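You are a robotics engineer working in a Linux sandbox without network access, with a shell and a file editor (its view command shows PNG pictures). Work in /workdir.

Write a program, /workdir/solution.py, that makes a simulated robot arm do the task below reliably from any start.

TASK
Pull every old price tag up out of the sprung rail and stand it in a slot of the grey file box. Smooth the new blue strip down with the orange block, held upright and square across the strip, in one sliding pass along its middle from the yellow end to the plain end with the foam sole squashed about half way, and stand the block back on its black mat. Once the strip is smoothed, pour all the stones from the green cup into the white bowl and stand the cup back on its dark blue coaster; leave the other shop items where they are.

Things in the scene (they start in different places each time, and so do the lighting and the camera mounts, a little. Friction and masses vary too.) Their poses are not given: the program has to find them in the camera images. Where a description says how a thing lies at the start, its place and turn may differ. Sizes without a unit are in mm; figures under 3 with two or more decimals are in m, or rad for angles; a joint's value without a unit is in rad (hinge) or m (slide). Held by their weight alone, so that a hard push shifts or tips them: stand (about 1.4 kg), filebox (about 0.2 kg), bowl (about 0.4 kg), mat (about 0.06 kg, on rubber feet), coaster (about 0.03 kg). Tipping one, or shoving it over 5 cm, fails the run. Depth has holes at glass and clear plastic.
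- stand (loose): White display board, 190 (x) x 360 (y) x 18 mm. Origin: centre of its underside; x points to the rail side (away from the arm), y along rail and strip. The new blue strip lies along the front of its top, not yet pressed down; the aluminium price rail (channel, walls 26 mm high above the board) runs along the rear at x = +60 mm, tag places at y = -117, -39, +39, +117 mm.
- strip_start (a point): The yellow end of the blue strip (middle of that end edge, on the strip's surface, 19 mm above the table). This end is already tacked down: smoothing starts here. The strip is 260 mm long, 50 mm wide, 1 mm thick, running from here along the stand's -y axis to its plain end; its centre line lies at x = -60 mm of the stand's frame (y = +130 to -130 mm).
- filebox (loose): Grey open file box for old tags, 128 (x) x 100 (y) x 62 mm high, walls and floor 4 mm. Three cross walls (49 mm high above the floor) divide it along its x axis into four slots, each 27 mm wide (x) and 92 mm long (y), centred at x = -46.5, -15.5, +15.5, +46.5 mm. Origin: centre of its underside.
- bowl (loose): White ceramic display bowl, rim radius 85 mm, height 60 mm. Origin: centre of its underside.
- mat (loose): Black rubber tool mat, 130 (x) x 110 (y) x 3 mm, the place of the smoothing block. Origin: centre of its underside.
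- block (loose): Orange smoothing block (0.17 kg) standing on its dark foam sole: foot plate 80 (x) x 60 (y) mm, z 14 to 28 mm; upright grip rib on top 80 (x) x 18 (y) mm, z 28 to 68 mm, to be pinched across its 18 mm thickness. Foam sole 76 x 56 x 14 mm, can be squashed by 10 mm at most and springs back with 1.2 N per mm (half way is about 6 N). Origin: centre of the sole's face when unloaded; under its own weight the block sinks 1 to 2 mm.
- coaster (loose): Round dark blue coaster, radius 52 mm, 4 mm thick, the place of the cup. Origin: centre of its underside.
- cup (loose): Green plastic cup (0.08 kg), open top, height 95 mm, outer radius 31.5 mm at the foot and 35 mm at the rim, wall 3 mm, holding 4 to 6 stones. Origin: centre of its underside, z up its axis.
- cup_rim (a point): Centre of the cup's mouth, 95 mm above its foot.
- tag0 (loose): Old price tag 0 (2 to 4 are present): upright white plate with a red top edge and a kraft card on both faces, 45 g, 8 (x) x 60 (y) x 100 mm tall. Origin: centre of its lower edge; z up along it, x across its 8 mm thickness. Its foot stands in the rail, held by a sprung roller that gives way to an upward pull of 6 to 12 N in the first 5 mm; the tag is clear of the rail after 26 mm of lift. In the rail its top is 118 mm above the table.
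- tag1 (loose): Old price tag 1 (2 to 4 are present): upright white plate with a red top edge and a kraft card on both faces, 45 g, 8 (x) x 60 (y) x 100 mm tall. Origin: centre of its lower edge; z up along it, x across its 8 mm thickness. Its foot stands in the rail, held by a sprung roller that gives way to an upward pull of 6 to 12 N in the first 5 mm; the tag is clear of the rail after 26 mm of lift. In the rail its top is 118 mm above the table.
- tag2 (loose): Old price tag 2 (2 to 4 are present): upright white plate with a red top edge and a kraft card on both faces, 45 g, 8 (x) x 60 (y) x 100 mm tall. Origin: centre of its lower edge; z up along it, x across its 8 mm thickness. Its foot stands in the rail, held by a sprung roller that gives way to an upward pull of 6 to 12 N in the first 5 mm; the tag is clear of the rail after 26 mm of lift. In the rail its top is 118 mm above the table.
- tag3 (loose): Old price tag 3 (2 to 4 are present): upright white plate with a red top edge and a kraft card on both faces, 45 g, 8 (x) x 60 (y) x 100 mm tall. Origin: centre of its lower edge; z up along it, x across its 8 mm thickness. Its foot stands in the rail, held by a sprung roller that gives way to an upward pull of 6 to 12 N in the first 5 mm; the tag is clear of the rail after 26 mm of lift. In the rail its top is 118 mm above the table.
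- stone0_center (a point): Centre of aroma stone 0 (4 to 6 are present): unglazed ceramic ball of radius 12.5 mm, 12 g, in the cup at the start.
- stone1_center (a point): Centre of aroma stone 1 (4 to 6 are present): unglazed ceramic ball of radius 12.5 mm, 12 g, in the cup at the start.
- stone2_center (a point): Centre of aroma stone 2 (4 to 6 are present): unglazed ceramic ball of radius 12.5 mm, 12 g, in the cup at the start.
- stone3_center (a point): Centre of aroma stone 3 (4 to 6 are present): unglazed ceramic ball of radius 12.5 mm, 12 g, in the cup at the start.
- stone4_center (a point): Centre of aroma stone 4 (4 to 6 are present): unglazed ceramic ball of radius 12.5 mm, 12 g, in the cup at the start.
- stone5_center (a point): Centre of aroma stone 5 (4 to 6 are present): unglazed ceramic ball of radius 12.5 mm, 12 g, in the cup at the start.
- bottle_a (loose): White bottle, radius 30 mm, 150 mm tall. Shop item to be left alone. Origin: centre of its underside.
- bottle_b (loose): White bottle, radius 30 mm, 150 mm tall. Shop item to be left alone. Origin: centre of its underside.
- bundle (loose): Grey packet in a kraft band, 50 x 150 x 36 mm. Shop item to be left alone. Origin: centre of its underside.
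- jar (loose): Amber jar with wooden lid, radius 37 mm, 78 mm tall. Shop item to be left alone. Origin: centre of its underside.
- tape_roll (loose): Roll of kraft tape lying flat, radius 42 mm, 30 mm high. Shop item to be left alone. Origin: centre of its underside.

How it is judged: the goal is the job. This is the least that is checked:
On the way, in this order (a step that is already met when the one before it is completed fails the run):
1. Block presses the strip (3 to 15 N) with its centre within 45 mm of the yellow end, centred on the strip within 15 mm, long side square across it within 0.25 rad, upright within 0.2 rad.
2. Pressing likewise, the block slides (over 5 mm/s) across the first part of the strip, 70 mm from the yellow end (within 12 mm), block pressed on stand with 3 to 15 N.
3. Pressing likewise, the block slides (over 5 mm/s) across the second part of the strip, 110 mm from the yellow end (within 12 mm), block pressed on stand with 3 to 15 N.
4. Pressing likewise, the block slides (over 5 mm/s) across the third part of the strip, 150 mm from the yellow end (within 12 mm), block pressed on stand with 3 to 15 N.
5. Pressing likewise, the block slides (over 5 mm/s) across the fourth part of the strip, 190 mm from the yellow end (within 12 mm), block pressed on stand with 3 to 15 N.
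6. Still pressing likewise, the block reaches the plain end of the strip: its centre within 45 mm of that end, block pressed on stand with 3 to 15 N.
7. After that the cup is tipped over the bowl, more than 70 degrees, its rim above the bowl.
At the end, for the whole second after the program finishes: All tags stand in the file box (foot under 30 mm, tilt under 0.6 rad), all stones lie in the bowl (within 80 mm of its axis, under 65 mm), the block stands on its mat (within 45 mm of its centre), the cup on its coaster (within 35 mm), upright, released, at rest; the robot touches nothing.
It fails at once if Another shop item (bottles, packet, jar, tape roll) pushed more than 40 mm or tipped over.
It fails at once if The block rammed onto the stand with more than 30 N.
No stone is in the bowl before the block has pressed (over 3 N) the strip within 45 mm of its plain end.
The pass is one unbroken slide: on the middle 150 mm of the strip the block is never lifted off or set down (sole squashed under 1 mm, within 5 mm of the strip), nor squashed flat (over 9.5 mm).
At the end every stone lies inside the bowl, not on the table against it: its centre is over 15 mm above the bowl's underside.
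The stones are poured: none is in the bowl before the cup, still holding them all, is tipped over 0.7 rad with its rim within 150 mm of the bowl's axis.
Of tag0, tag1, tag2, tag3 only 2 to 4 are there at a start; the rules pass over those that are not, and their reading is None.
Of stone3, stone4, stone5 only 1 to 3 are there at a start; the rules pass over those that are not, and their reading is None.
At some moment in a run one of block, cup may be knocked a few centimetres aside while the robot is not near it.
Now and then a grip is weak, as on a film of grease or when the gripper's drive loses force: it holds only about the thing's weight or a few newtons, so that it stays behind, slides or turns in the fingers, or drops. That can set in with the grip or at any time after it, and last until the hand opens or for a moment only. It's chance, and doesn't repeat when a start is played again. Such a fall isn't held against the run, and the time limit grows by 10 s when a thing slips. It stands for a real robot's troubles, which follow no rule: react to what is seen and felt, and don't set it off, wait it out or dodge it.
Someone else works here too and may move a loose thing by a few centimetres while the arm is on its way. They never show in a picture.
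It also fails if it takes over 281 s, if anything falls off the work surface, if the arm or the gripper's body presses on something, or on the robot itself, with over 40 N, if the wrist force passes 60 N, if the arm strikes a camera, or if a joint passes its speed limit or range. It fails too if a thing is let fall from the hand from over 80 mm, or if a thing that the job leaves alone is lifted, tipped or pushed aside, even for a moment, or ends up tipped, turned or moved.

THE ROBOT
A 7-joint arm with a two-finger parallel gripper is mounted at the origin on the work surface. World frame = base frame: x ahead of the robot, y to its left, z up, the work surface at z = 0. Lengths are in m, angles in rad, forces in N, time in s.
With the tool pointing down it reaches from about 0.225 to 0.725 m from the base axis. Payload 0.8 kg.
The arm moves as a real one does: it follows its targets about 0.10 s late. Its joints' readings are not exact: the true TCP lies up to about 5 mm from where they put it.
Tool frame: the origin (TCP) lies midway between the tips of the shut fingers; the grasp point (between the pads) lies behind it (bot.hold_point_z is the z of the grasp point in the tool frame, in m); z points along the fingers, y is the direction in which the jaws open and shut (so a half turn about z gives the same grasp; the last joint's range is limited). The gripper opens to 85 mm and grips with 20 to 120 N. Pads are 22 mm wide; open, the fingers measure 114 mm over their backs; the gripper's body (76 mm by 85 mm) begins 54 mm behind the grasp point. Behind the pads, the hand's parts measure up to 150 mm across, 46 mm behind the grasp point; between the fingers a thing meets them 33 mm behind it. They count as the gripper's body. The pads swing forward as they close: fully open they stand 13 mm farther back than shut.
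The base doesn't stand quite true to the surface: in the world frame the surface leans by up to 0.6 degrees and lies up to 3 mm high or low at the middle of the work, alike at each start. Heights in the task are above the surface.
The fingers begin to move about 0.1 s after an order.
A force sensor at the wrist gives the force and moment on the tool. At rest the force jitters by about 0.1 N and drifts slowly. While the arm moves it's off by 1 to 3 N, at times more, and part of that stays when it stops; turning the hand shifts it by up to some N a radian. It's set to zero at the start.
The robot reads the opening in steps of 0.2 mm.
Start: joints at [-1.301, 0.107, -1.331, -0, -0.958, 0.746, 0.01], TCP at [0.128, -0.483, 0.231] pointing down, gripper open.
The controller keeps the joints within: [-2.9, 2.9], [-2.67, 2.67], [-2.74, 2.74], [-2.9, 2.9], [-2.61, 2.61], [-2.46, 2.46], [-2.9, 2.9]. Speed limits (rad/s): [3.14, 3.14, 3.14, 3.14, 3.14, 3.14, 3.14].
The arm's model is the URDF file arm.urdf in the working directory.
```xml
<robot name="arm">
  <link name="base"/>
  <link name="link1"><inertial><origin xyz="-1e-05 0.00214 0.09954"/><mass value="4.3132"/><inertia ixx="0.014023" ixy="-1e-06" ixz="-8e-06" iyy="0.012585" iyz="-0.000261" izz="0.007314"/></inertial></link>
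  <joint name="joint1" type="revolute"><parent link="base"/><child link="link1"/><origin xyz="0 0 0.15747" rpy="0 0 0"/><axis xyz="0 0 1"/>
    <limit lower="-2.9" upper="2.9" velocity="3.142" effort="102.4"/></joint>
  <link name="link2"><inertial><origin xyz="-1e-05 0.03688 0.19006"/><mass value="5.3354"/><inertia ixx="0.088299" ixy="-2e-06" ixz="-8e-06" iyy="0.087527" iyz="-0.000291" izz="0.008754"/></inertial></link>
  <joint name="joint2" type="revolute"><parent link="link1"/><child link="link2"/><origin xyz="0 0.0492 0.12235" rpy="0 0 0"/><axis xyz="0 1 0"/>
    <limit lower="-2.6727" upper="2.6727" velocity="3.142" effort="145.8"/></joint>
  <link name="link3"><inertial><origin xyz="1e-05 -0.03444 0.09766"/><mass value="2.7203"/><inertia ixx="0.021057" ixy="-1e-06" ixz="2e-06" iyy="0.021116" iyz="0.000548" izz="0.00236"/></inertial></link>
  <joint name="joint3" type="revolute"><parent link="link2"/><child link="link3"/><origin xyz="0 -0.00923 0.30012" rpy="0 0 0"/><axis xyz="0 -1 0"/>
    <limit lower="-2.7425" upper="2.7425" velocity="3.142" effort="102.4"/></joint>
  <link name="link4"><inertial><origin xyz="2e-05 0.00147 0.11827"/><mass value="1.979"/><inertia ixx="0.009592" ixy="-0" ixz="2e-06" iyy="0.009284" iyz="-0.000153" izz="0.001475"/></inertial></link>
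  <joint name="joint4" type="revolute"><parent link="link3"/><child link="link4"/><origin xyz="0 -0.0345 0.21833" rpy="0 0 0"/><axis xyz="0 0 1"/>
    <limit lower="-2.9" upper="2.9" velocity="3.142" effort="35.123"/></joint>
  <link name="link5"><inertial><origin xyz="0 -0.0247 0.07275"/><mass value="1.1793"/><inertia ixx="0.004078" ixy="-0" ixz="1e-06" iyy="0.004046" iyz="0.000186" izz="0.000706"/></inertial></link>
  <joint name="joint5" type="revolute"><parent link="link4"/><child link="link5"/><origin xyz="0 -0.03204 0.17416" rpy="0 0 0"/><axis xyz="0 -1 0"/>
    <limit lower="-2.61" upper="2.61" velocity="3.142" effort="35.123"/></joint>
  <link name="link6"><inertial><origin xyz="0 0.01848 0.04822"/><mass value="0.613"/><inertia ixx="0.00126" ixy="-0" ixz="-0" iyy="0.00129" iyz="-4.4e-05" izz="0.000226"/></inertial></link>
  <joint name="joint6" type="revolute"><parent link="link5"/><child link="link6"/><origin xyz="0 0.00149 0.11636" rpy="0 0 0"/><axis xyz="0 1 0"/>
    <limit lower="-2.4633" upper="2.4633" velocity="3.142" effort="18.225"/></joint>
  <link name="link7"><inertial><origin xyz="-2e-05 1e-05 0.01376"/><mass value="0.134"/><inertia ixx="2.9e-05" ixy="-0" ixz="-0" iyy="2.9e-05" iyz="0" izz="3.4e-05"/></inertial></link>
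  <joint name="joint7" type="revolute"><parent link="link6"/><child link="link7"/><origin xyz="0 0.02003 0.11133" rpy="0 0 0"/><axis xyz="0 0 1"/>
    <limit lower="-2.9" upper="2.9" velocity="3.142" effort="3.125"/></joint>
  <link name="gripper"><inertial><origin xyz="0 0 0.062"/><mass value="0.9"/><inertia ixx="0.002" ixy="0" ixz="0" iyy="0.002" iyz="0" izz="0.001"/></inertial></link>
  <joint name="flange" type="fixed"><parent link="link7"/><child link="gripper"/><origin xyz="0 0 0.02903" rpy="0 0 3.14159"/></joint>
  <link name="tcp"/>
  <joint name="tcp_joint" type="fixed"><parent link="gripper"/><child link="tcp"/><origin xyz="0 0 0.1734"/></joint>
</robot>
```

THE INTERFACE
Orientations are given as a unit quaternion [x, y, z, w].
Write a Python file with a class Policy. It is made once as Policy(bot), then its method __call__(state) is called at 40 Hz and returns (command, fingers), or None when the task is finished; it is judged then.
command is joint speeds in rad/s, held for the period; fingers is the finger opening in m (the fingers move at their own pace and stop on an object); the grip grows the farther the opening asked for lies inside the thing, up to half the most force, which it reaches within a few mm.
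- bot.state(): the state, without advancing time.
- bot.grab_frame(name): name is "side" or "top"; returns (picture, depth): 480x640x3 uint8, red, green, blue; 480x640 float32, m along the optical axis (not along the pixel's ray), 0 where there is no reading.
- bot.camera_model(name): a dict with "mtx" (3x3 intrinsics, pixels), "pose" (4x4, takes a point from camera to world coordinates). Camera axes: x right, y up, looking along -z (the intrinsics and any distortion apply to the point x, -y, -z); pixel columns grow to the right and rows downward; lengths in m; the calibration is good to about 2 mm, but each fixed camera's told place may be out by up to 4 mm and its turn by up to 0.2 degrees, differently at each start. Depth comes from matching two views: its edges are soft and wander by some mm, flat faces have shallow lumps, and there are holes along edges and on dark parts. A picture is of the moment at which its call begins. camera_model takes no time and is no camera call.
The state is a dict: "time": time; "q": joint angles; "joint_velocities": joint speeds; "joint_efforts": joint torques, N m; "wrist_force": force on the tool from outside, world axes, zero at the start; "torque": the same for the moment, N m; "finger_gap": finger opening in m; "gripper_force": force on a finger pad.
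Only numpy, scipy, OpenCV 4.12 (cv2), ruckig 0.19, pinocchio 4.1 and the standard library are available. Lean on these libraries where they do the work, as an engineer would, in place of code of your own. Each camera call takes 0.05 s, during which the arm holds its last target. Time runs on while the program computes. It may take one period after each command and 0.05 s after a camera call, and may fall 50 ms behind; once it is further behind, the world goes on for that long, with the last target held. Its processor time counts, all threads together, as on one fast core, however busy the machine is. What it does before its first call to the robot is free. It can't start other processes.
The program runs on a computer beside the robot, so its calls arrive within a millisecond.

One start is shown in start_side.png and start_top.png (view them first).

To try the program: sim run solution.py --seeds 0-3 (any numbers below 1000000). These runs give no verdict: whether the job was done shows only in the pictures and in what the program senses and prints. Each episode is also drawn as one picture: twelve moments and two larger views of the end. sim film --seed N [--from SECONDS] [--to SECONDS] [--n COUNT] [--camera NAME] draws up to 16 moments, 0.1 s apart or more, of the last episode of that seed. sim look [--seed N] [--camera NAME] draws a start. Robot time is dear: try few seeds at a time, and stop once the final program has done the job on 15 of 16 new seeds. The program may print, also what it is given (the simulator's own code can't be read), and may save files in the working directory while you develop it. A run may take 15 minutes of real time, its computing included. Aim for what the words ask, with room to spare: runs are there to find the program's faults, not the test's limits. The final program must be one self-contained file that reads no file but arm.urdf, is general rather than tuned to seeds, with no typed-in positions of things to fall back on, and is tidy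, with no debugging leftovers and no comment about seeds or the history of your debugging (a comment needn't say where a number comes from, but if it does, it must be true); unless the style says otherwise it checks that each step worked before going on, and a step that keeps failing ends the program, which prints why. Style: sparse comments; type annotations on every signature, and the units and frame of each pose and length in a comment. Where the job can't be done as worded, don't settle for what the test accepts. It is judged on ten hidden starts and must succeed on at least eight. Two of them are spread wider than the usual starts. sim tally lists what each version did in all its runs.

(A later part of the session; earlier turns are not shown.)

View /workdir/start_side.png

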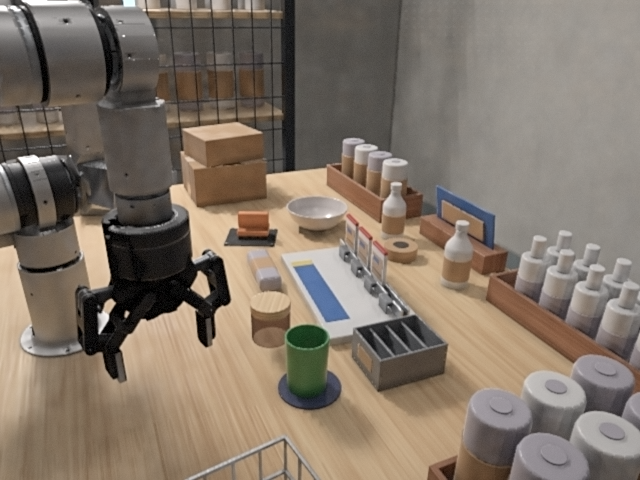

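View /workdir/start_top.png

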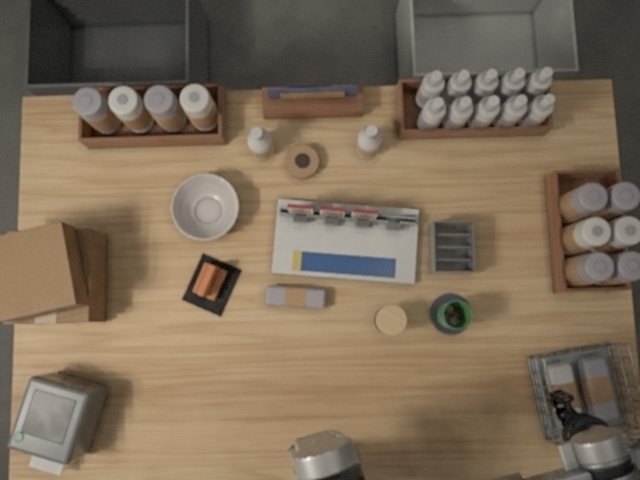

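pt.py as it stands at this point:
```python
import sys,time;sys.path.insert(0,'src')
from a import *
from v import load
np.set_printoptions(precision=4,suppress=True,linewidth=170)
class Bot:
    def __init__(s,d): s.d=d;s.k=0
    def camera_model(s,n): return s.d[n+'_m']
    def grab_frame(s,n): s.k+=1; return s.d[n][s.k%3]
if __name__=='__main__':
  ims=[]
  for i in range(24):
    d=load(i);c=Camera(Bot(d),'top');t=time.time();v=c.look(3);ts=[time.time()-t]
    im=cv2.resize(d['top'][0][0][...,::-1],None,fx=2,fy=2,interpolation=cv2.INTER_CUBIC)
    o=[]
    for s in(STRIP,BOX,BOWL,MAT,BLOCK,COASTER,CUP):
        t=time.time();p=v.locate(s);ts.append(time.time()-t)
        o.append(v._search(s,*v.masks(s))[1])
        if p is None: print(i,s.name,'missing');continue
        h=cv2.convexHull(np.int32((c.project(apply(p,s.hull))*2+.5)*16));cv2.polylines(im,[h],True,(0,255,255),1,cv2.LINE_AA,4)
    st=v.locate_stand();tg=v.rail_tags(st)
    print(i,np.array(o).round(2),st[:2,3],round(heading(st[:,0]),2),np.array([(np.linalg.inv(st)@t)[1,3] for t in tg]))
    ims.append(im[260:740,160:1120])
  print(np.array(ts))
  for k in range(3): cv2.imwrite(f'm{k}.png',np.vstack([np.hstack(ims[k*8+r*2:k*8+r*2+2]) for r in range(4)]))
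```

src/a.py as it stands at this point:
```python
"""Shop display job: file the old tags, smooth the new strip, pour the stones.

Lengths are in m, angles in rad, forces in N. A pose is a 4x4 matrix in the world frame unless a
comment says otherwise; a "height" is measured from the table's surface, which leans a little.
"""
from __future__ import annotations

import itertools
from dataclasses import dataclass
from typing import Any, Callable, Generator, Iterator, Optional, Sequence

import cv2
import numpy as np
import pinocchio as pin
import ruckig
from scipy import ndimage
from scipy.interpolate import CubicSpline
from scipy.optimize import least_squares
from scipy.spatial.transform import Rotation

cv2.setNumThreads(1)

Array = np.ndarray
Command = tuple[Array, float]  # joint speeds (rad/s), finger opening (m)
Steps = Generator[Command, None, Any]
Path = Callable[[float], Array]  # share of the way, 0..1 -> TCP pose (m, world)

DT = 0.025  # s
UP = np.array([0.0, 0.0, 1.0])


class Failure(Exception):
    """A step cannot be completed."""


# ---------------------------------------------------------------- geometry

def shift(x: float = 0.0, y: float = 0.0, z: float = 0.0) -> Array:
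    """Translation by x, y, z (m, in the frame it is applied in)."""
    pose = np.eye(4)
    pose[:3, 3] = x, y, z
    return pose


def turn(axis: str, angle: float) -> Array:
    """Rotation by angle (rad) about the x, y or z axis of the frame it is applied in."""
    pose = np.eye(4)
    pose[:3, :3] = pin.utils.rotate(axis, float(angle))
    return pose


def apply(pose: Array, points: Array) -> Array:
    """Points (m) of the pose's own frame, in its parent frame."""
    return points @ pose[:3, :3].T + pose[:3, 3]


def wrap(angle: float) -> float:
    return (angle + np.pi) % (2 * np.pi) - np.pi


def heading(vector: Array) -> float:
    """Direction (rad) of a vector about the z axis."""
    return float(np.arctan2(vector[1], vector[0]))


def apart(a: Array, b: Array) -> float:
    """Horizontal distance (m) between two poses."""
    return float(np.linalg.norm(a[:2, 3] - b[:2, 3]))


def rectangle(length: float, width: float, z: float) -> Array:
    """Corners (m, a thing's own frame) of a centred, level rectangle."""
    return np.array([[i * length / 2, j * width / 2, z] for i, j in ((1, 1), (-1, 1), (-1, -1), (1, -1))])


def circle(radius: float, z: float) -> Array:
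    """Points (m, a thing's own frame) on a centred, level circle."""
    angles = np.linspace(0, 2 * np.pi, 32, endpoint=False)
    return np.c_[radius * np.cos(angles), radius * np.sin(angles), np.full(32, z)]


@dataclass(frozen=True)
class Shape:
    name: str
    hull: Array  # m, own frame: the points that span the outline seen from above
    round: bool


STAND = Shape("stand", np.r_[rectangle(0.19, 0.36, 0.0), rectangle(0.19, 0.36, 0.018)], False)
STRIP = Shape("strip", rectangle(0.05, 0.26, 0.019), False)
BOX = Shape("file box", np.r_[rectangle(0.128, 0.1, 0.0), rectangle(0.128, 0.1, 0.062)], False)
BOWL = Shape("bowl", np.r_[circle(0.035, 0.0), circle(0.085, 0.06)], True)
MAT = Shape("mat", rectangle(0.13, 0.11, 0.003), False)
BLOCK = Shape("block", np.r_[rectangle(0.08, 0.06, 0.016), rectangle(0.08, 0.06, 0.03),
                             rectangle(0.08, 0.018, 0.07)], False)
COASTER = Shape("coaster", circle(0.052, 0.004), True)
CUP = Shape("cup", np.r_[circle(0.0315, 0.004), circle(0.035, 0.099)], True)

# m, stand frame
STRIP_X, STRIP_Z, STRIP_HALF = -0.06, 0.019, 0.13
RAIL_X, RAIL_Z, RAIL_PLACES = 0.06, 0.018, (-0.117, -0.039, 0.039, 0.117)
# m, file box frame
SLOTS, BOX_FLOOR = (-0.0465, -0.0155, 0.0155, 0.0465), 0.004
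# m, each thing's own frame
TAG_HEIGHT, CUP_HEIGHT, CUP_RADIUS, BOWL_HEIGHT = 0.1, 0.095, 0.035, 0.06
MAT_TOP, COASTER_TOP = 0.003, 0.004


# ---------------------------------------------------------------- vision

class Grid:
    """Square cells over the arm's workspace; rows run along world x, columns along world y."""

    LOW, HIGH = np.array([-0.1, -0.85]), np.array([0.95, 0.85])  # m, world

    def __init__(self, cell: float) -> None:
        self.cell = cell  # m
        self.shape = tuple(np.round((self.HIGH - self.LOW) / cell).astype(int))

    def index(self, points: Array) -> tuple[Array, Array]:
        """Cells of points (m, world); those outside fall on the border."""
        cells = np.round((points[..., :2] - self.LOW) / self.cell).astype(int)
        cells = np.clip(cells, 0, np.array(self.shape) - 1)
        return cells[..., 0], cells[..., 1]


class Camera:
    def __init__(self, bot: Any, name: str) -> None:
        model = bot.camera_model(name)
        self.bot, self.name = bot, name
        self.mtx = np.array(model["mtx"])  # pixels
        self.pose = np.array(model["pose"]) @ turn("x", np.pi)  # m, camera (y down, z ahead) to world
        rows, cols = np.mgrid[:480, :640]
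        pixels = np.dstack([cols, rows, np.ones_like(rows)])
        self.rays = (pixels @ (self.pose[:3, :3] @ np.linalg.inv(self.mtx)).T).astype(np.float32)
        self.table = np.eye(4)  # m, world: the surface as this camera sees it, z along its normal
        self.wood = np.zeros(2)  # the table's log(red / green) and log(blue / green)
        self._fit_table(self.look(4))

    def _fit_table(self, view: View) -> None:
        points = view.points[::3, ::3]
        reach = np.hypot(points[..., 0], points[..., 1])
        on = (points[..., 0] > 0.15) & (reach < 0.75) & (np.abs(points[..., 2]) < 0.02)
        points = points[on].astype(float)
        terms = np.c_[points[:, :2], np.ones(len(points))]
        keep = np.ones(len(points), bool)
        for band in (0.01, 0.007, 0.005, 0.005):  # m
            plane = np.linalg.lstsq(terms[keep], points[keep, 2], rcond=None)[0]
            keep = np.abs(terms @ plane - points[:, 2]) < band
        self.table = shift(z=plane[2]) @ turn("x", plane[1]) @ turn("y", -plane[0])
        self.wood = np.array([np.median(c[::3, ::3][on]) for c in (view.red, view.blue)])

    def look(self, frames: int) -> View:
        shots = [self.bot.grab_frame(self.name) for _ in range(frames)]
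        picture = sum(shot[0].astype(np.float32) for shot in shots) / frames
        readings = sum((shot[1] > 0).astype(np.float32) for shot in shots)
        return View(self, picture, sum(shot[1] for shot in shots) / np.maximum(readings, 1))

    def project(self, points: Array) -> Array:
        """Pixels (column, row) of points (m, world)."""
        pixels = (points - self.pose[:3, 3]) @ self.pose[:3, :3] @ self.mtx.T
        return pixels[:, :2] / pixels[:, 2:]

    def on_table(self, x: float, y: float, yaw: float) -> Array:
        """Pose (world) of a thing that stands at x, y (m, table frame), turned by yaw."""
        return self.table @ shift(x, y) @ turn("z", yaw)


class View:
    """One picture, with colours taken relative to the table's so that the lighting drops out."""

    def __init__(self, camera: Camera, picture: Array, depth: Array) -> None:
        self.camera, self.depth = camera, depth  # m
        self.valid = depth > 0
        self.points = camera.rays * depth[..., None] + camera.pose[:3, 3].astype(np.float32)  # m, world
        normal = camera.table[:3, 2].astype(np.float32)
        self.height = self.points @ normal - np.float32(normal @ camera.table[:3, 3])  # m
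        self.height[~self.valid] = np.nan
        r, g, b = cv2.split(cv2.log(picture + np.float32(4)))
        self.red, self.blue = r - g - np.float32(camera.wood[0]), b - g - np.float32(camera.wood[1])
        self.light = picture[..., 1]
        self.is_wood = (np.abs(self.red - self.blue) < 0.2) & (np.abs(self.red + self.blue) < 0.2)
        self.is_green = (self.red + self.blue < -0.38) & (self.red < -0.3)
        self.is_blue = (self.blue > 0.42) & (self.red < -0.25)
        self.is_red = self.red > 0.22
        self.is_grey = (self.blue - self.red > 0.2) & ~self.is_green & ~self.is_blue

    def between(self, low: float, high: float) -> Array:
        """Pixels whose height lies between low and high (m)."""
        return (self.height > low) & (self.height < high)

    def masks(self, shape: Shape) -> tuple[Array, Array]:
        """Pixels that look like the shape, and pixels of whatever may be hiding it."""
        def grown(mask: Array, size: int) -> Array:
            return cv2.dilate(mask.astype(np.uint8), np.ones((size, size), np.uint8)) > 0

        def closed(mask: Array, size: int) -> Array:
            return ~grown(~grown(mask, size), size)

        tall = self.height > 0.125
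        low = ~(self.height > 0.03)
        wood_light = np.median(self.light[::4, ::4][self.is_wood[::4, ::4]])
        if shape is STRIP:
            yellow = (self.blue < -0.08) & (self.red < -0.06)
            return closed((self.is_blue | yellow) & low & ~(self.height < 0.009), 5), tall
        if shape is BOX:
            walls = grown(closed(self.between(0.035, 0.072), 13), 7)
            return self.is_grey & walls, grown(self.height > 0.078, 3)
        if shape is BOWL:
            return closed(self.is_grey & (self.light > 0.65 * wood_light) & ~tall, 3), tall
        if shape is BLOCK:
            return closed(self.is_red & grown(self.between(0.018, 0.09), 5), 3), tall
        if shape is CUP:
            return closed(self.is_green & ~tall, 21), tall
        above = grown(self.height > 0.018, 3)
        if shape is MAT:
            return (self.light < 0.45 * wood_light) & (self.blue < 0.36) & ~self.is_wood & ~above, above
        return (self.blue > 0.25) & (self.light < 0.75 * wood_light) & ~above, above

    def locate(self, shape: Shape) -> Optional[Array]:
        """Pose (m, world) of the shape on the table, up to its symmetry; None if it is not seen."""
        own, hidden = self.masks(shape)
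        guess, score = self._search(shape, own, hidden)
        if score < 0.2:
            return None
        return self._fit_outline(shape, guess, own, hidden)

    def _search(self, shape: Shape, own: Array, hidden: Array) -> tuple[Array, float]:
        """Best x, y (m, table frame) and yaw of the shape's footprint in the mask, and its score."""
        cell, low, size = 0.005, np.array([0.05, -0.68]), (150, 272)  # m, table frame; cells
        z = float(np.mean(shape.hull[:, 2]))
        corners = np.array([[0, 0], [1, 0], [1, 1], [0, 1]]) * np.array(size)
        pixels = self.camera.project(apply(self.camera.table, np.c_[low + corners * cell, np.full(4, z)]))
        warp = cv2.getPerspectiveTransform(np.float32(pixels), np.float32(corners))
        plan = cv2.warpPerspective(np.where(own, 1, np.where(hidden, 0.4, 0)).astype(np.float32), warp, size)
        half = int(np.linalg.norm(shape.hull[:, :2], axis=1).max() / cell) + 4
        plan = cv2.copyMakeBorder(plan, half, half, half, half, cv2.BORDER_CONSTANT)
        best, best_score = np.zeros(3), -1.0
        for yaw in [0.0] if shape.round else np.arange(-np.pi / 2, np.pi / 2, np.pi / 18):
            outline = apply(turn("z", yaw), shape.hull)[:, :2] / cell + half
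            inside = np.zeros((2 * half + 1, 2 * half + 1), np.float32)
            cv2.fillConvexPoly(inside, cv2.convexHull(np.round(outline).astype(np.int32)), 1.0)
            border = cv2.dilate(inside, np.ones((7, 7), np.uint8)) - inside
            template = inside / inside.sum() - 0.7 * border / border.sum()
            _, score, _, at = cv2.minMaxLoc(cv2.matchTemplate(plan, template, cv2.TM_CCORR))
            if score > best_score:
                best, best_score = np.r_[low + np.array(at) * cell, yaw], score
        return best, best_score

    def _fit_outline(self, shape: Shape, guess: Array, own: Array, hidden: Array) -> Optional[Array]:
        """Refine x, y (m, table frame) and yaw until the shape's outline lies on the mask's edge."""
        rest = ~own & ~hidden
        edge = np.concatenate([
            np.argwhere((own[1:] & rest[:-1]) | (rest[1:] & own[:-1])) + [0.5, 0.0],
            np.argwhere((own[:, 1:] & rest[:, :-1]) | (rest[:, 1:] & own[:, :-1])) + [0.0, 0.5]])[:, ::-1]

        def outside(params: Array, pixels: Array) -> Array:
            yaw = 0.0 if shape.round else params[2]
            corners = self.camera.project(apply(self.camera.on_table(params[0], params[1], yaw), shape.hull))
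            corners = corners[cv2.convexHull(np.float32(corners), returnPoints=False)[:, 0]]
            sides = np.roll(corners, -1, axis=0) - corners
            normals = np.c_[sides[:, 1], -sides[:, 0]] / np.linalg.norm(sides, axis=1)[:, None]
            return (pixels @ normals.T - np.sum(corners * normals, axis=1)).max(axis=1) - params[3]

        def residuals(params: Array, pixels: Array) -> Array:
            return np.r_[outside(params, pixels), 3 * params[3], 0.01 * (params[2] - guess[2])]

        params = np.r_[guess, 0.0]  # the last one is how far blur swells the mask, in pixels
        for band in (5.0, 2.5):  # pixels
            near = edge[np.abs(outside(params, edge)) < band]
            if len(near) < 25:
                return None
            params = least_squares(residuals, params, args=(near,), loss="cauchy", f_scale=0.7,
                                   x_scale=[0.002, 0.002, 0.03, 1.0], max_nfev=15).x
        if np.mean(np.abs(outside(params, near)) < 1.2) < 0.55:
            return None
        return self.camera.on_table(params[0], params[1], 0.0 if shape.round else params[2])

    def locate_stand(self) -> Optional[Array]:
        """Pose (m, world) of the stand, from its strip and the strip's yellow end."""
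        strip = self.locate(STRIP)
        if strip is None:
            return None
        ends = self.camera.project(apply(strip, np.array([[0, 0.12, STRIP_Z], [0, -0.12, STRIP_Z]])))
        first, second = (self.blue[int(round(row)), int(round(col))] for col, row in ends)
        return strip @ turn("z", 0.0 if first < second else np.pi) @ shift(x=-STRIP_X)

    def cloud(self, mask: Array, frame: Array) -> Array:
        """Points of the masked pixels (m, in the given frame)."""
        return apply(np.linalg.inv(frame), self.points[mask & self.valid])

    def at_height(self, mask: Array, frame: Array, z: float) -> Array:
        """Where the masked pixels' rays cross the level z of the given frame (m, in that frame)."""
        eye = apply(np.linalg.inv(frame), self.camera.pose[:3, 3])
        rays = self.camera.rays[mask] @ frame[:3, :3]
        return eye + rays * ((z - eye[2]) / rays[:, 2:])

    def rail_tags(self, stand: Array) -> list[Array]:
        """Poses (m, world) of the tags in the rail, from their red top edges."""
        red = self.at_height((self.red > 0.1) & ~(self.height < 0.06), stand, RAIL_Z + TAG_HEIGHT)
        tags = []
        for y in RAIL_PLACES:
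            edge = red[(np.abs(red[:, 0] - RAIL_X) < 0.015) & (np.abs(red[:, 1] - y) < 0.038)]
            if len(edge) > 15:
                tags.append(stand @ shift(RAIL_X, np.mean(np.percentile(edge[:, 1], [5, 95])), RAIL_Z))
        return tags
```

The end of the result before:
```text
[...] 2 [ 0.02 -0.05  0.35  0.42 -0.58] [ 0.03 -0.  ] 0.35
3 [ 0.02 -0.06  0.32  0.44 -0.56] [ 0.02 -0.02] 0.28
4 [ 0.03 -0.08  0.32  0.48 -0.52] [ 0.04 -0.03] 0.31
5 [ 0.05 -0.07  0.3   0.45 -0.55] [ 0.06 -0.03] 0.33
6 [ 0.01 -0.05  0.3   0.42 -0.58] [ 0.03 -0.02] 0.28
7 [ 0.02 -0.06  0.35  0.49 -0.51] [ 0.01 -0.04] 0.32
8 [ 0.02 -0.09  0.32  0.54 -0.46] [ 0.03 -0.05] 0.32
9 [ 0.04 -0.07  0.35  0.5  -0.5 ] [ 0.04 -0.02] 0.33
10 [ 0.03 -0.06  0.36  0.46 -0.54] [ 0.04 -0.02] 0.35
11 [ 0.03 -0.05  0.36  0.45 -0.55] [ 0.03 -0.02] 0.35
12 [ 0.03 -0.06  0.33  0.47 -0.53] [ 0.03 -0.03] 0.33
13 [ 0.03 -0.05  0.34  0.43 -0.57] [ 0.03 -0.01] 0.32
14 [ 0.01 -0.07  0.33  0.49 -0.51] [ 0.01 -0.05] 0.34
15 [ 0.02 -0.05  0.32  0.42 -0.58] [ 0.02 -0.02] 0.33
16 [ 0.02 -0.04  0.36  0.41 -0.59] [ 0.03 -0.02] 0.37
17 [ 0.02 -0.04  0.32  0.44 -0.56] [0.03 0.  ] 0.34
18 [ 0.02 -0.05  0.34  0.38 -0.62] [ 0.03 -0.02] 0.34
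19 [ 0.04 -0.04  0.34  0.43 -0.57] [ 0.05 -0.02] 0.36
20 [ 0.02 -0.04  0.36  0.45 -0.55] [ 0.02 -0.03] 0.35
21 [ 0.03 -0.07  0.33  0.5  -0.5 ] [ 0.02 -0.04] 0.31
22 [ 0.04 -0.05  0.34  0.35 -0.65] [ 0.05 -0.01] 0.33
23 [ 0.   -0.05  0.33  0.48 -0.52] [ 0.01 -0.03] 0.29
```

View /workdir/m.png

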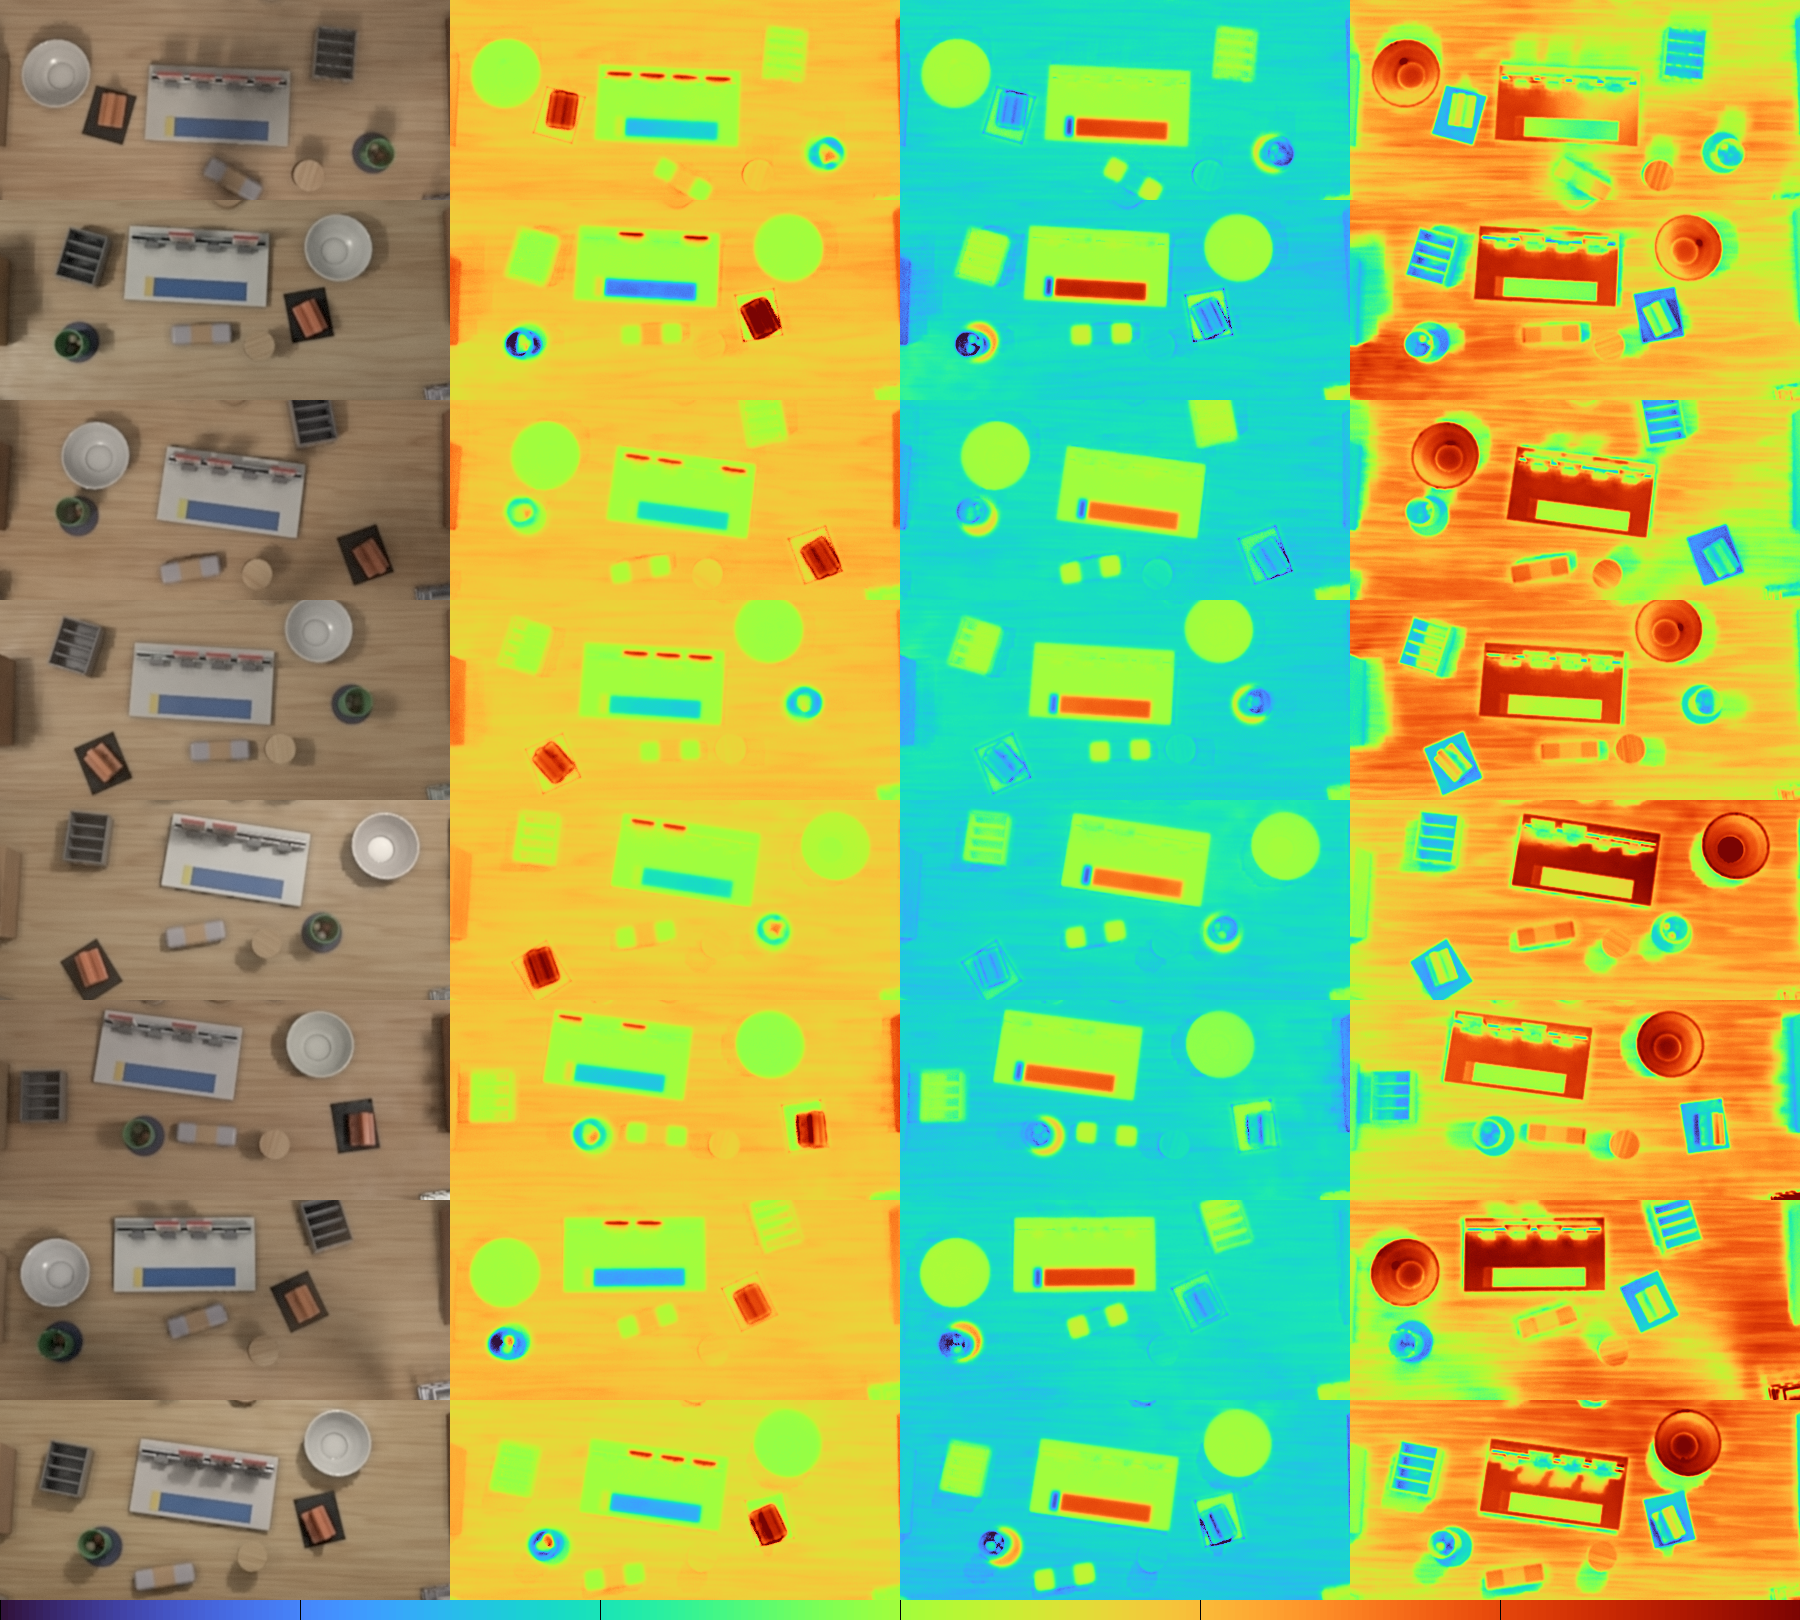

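```bash
cd /workdir; python3 - <<'E'
s=open('src/a.py').read()
def R(a,b):
    global s
    assert a in s,a
    s=s.replace(a,b)
R('''        self.wood = np.zeros(2)  # the table's log(red / green) and log(blue / green)
        self._fit_table(self.look(4))

    def _fit_table(self, view: View) -> None:
        points = view.points[::3, ::3]
        reach = np.hypot(points[..., 0], points[..., 1])
        on = (points[..., 0] > 0.15) & (reach < 0.75) & (np.abs(points[..., 2]) < 0.02)
        points = points[on].astype(float)
''','''        self.white = np.zeros(2, np.float32)  # log(red / green) and log(blue / green) of the stand
        self._calibrate(self.look(4))

    def _calibrate(self, view: View) -> None:
        points = view.points[view.in_reach & view.between(-0.02, 0.02)][::9].astype(float)
''')
R('''        self.wood = np.array([np.median(c[::3, ::3][on]) for c in (view.red, view.blue)])
''','''        height = apply(np.linalg.inv(self.table), view.points)[..., 2]
        board = view.in_reach & (np.abs(height - RAIL_Z) < 0.005) & (view.red - view.blue < 0.25)
        self.white = np.array([np.median(view.red[board]), np.median(view.blue[board])])
''')
a=s.index('        r, g, b = cv2.split');b=s.index('    def between')
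s=s[:a]+'''        x, y = self.points[..., 0], self.points[..., 1]
        self.in_reach = self.valid & (x > 0.15) & (x * x + y * y < 0.75 ** 2)
        r, g, b = cv2.split(cv2.log(cv2.GaussianBlur(picture, (0, 0), 0.7) + np.float32(4)))
        self.red, self.blue = r - g - camera.white[0], b - g - camera.white[1]
        self.light = picture[..., 1]
        self.is_green = (self.red + self.blue < -0.14) & (self.red < 0.03)
        self.is_blue = (self.blue - self.red > 0.2) & (self.blue > 0.08)
        self.is_red = self.red > 0.25
        self.is_grey = (self.red - self.blue < 0.19) & ~self.is_green & ~self.is_blue
        self.is_wood = (self.red - self.blue > 0.23) & ~self.is_red & ~self.is_green

'''+s[b:]
R("relative to the table's so that the lighting drops out","as log ratios against white so that shadows drop out")
R("yellow = (self.blue < -0.08) & (self.red < -0.06)","yellow = (self.blue < -0.14) & (self.red < 0.11)")
R("~(self.height < 0.009), 5), tall","~(self.height < 0.009), 7), tall")
R("closed(self.is_green & ~tall, 21)","closed(self.is_green & ~tall & ~(self.height < 0.004), 21)")
R("(self.light < 0.45 * wood_light) & (self.blue < 0.36) & ~self.is_wood & ~above, above","closed((self.light < 0.5 * wood_light) & self.is_grey & ~above, 3), above")
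R("(self.blue > 0.25) & (self.light < 0.75 * wood_light) & ~above, above","(self.blue > 0.0) & (self.blue - self.red > 0.06) & (self.light < 0.75 * wood_light) & ~above, above")
R("        above = grown(self.height > 0.018, 3)","        above = grown(ndimage.uniform_filter(np.nan_to_num(self.height), 3) > 0.015, 5)")
R("self.camera.project(apply(strip, np.array([[0, 0.12, STRIP_Z], [0, -0.12, STRIP_Z]])))","self.camera.project(apply(strip, np.array([[0, 0.118, STRIP_Z], [0, -0.118, STRIP_Z]])))")
R("(self.red > 0.1) & ~(self.height < 0.06)","(self.red > 0.17) & ~(self.height < 0.06)")
R("np.array([0.05, -0.68]), (150, 272)","np.array([0.13, -0.6]), (130, 240)")
open('src/a.py','w').write(s)
E
python3 pt.py
```

View /workdir/m1.png

```text
0 [0.89 0.92 0.97 0.41 0.91 0.4  0.82] [0.6124 0.0618] -0.15 [-0.0391  0.038   0.1146]
1 [0.86 0.9  0.96 0.34 0.91 0.41 0.82] [0.6096 0.0424] -0.12 [-0.0396  0.0378  0.1153]
2 mat missing
2 [0.88 0.92 0.96 0.36 0.88 0.43 0.9 ] [0.5886 0.1195] 0.14 [-0.118  -0.0399  0.0361  0.1144]
3 [0.85 0.91 0.97 0.4  0.89 0.41 0.84] [0.5218 0.0263] 0.02 [-0.118  -0.0399  0.0382  0.1153]
4 [0.88 0.91 0.96 0.37 0.87 0.41 0.84] [ 0.4944 -0.0511] -0.13 [-0.1167 -0.0403  0.0381  0.1155]
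5 mat missing
5 [0.84 0.92 0.97 0.37 0.9  0.35 0.85] [0.4698 0.0066] -0.04 [-0.118  -0.0386  0.0385  0.1154]
6 [0.81 0.91 0.96 0.37 0.87 0.41 0.84] [0.5583 0.0657] -0.07 [-0.1184  0.0388]
7 [0.78 0.92 0.94 0.42 0.85 0.4  0.82] [0.5941 0.1011] -0.08 [-0.1175 -0.0405  0.0378  0.1147]
8 mat missing
8 [0.78 0.86 0.94 0.36 0.88 0.34 0.85] [0.6068 0.1557] 0.08 [-0.0393  0.1166]
9 [0.78 0.78 0.94 0.39 0.88 0.36 0.82] [ 0.5911 -0.0112] 0.08 [-0.1174 -0.0409  0.1156]
10 mat missing
10 [0.89 0.92 0.97 0.35 0.87 0.4  0.84] [ 0.5101 -0.0805] -0.14 [-0.1181 -0.0404  0.0379  0.115 ]
11 mat missing
11 [0.8  0.95 0.97 0.34 0.85 0.37 0.9 ] [ 0.4766 -0.0281] -0.11 [-0.1184  0.0373  0.1154]
12 [0.79 0.91 0.93 0.37 0.88 0.41 0.87] [0.6322 0.0355] -0.1 [-0.1173  0.115 ]
13 mat missing
13 [0.79 0.92 0.94 0.31 0.9  0.37 0.84] [0.5162 0.063 ] -0.07 [-0.1177 -0.0397  0.0374]
14 [0.82 0.92 0.95 0.37 0.91 0.39 0.84] [ 0.5665 -0.1088] 0.11 [-0.1154 -0.0383  0.0391  0.1166]
15 mat missing
15 coaster missing
15 [0.86 0.86 0.93 0.33 0.89 0.34 0.92] [ 0.5693 -0.009 ] -0.13 [0.0376 0.1145]
16 [0.82 0.92 0.96 0.33 0.91 0.37 0.85] [0.607  0.0218] -0.05 [-0.0393  0.1157]
17 mat missing
17 coaster missing
17 [0.83 0.85 0.96 0.3  0.91 0.35 0.83] [ 0.6137 -0.016 ] -0.04 [-0.1186  0.0372  0.1148]
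18 [0.85 0.91 0.96 0.41 0.89 0.35 0.8 ] [ 0.5668 -0.0774] -0.13 [-0.1174 -0.0408  0.0376  0.1151]
19 [0.85 0.81 0.96 0.38 0.91 0.4  0.92] [0.6034 0.1388] -0.13 [-0.0405  0.1149]
20 mat missing
20 [0.87 0.74 0.95 0.33 0.89 0.42 0.81] [0.5818 0.0853] 0.01 [-0.0403  0.0367]
21 mat missing
21 [0.84 0.8  0.95 0.33 0.89 0.39 0.82] [0.5359 0.0378] -0.12 [-0.1177 -0.0392  0.0375  0.1144]
22 [0.83 0.94 0.93 0.42 0.9  0.42 0.84] [0.4988 0.051 ] -0.12 [-0.1174 -0.04    0.0381]
23 [0.85 0.94 0.96 0.38 0.88 0.41 0.86] [ 0.5551 -0.0488] 0.04 [-0.1166  0.0387  0.1155]
[0.0113 0.0266 0.0266 0.0211 0.0322 0.0198 0.0162 0.0145]
```

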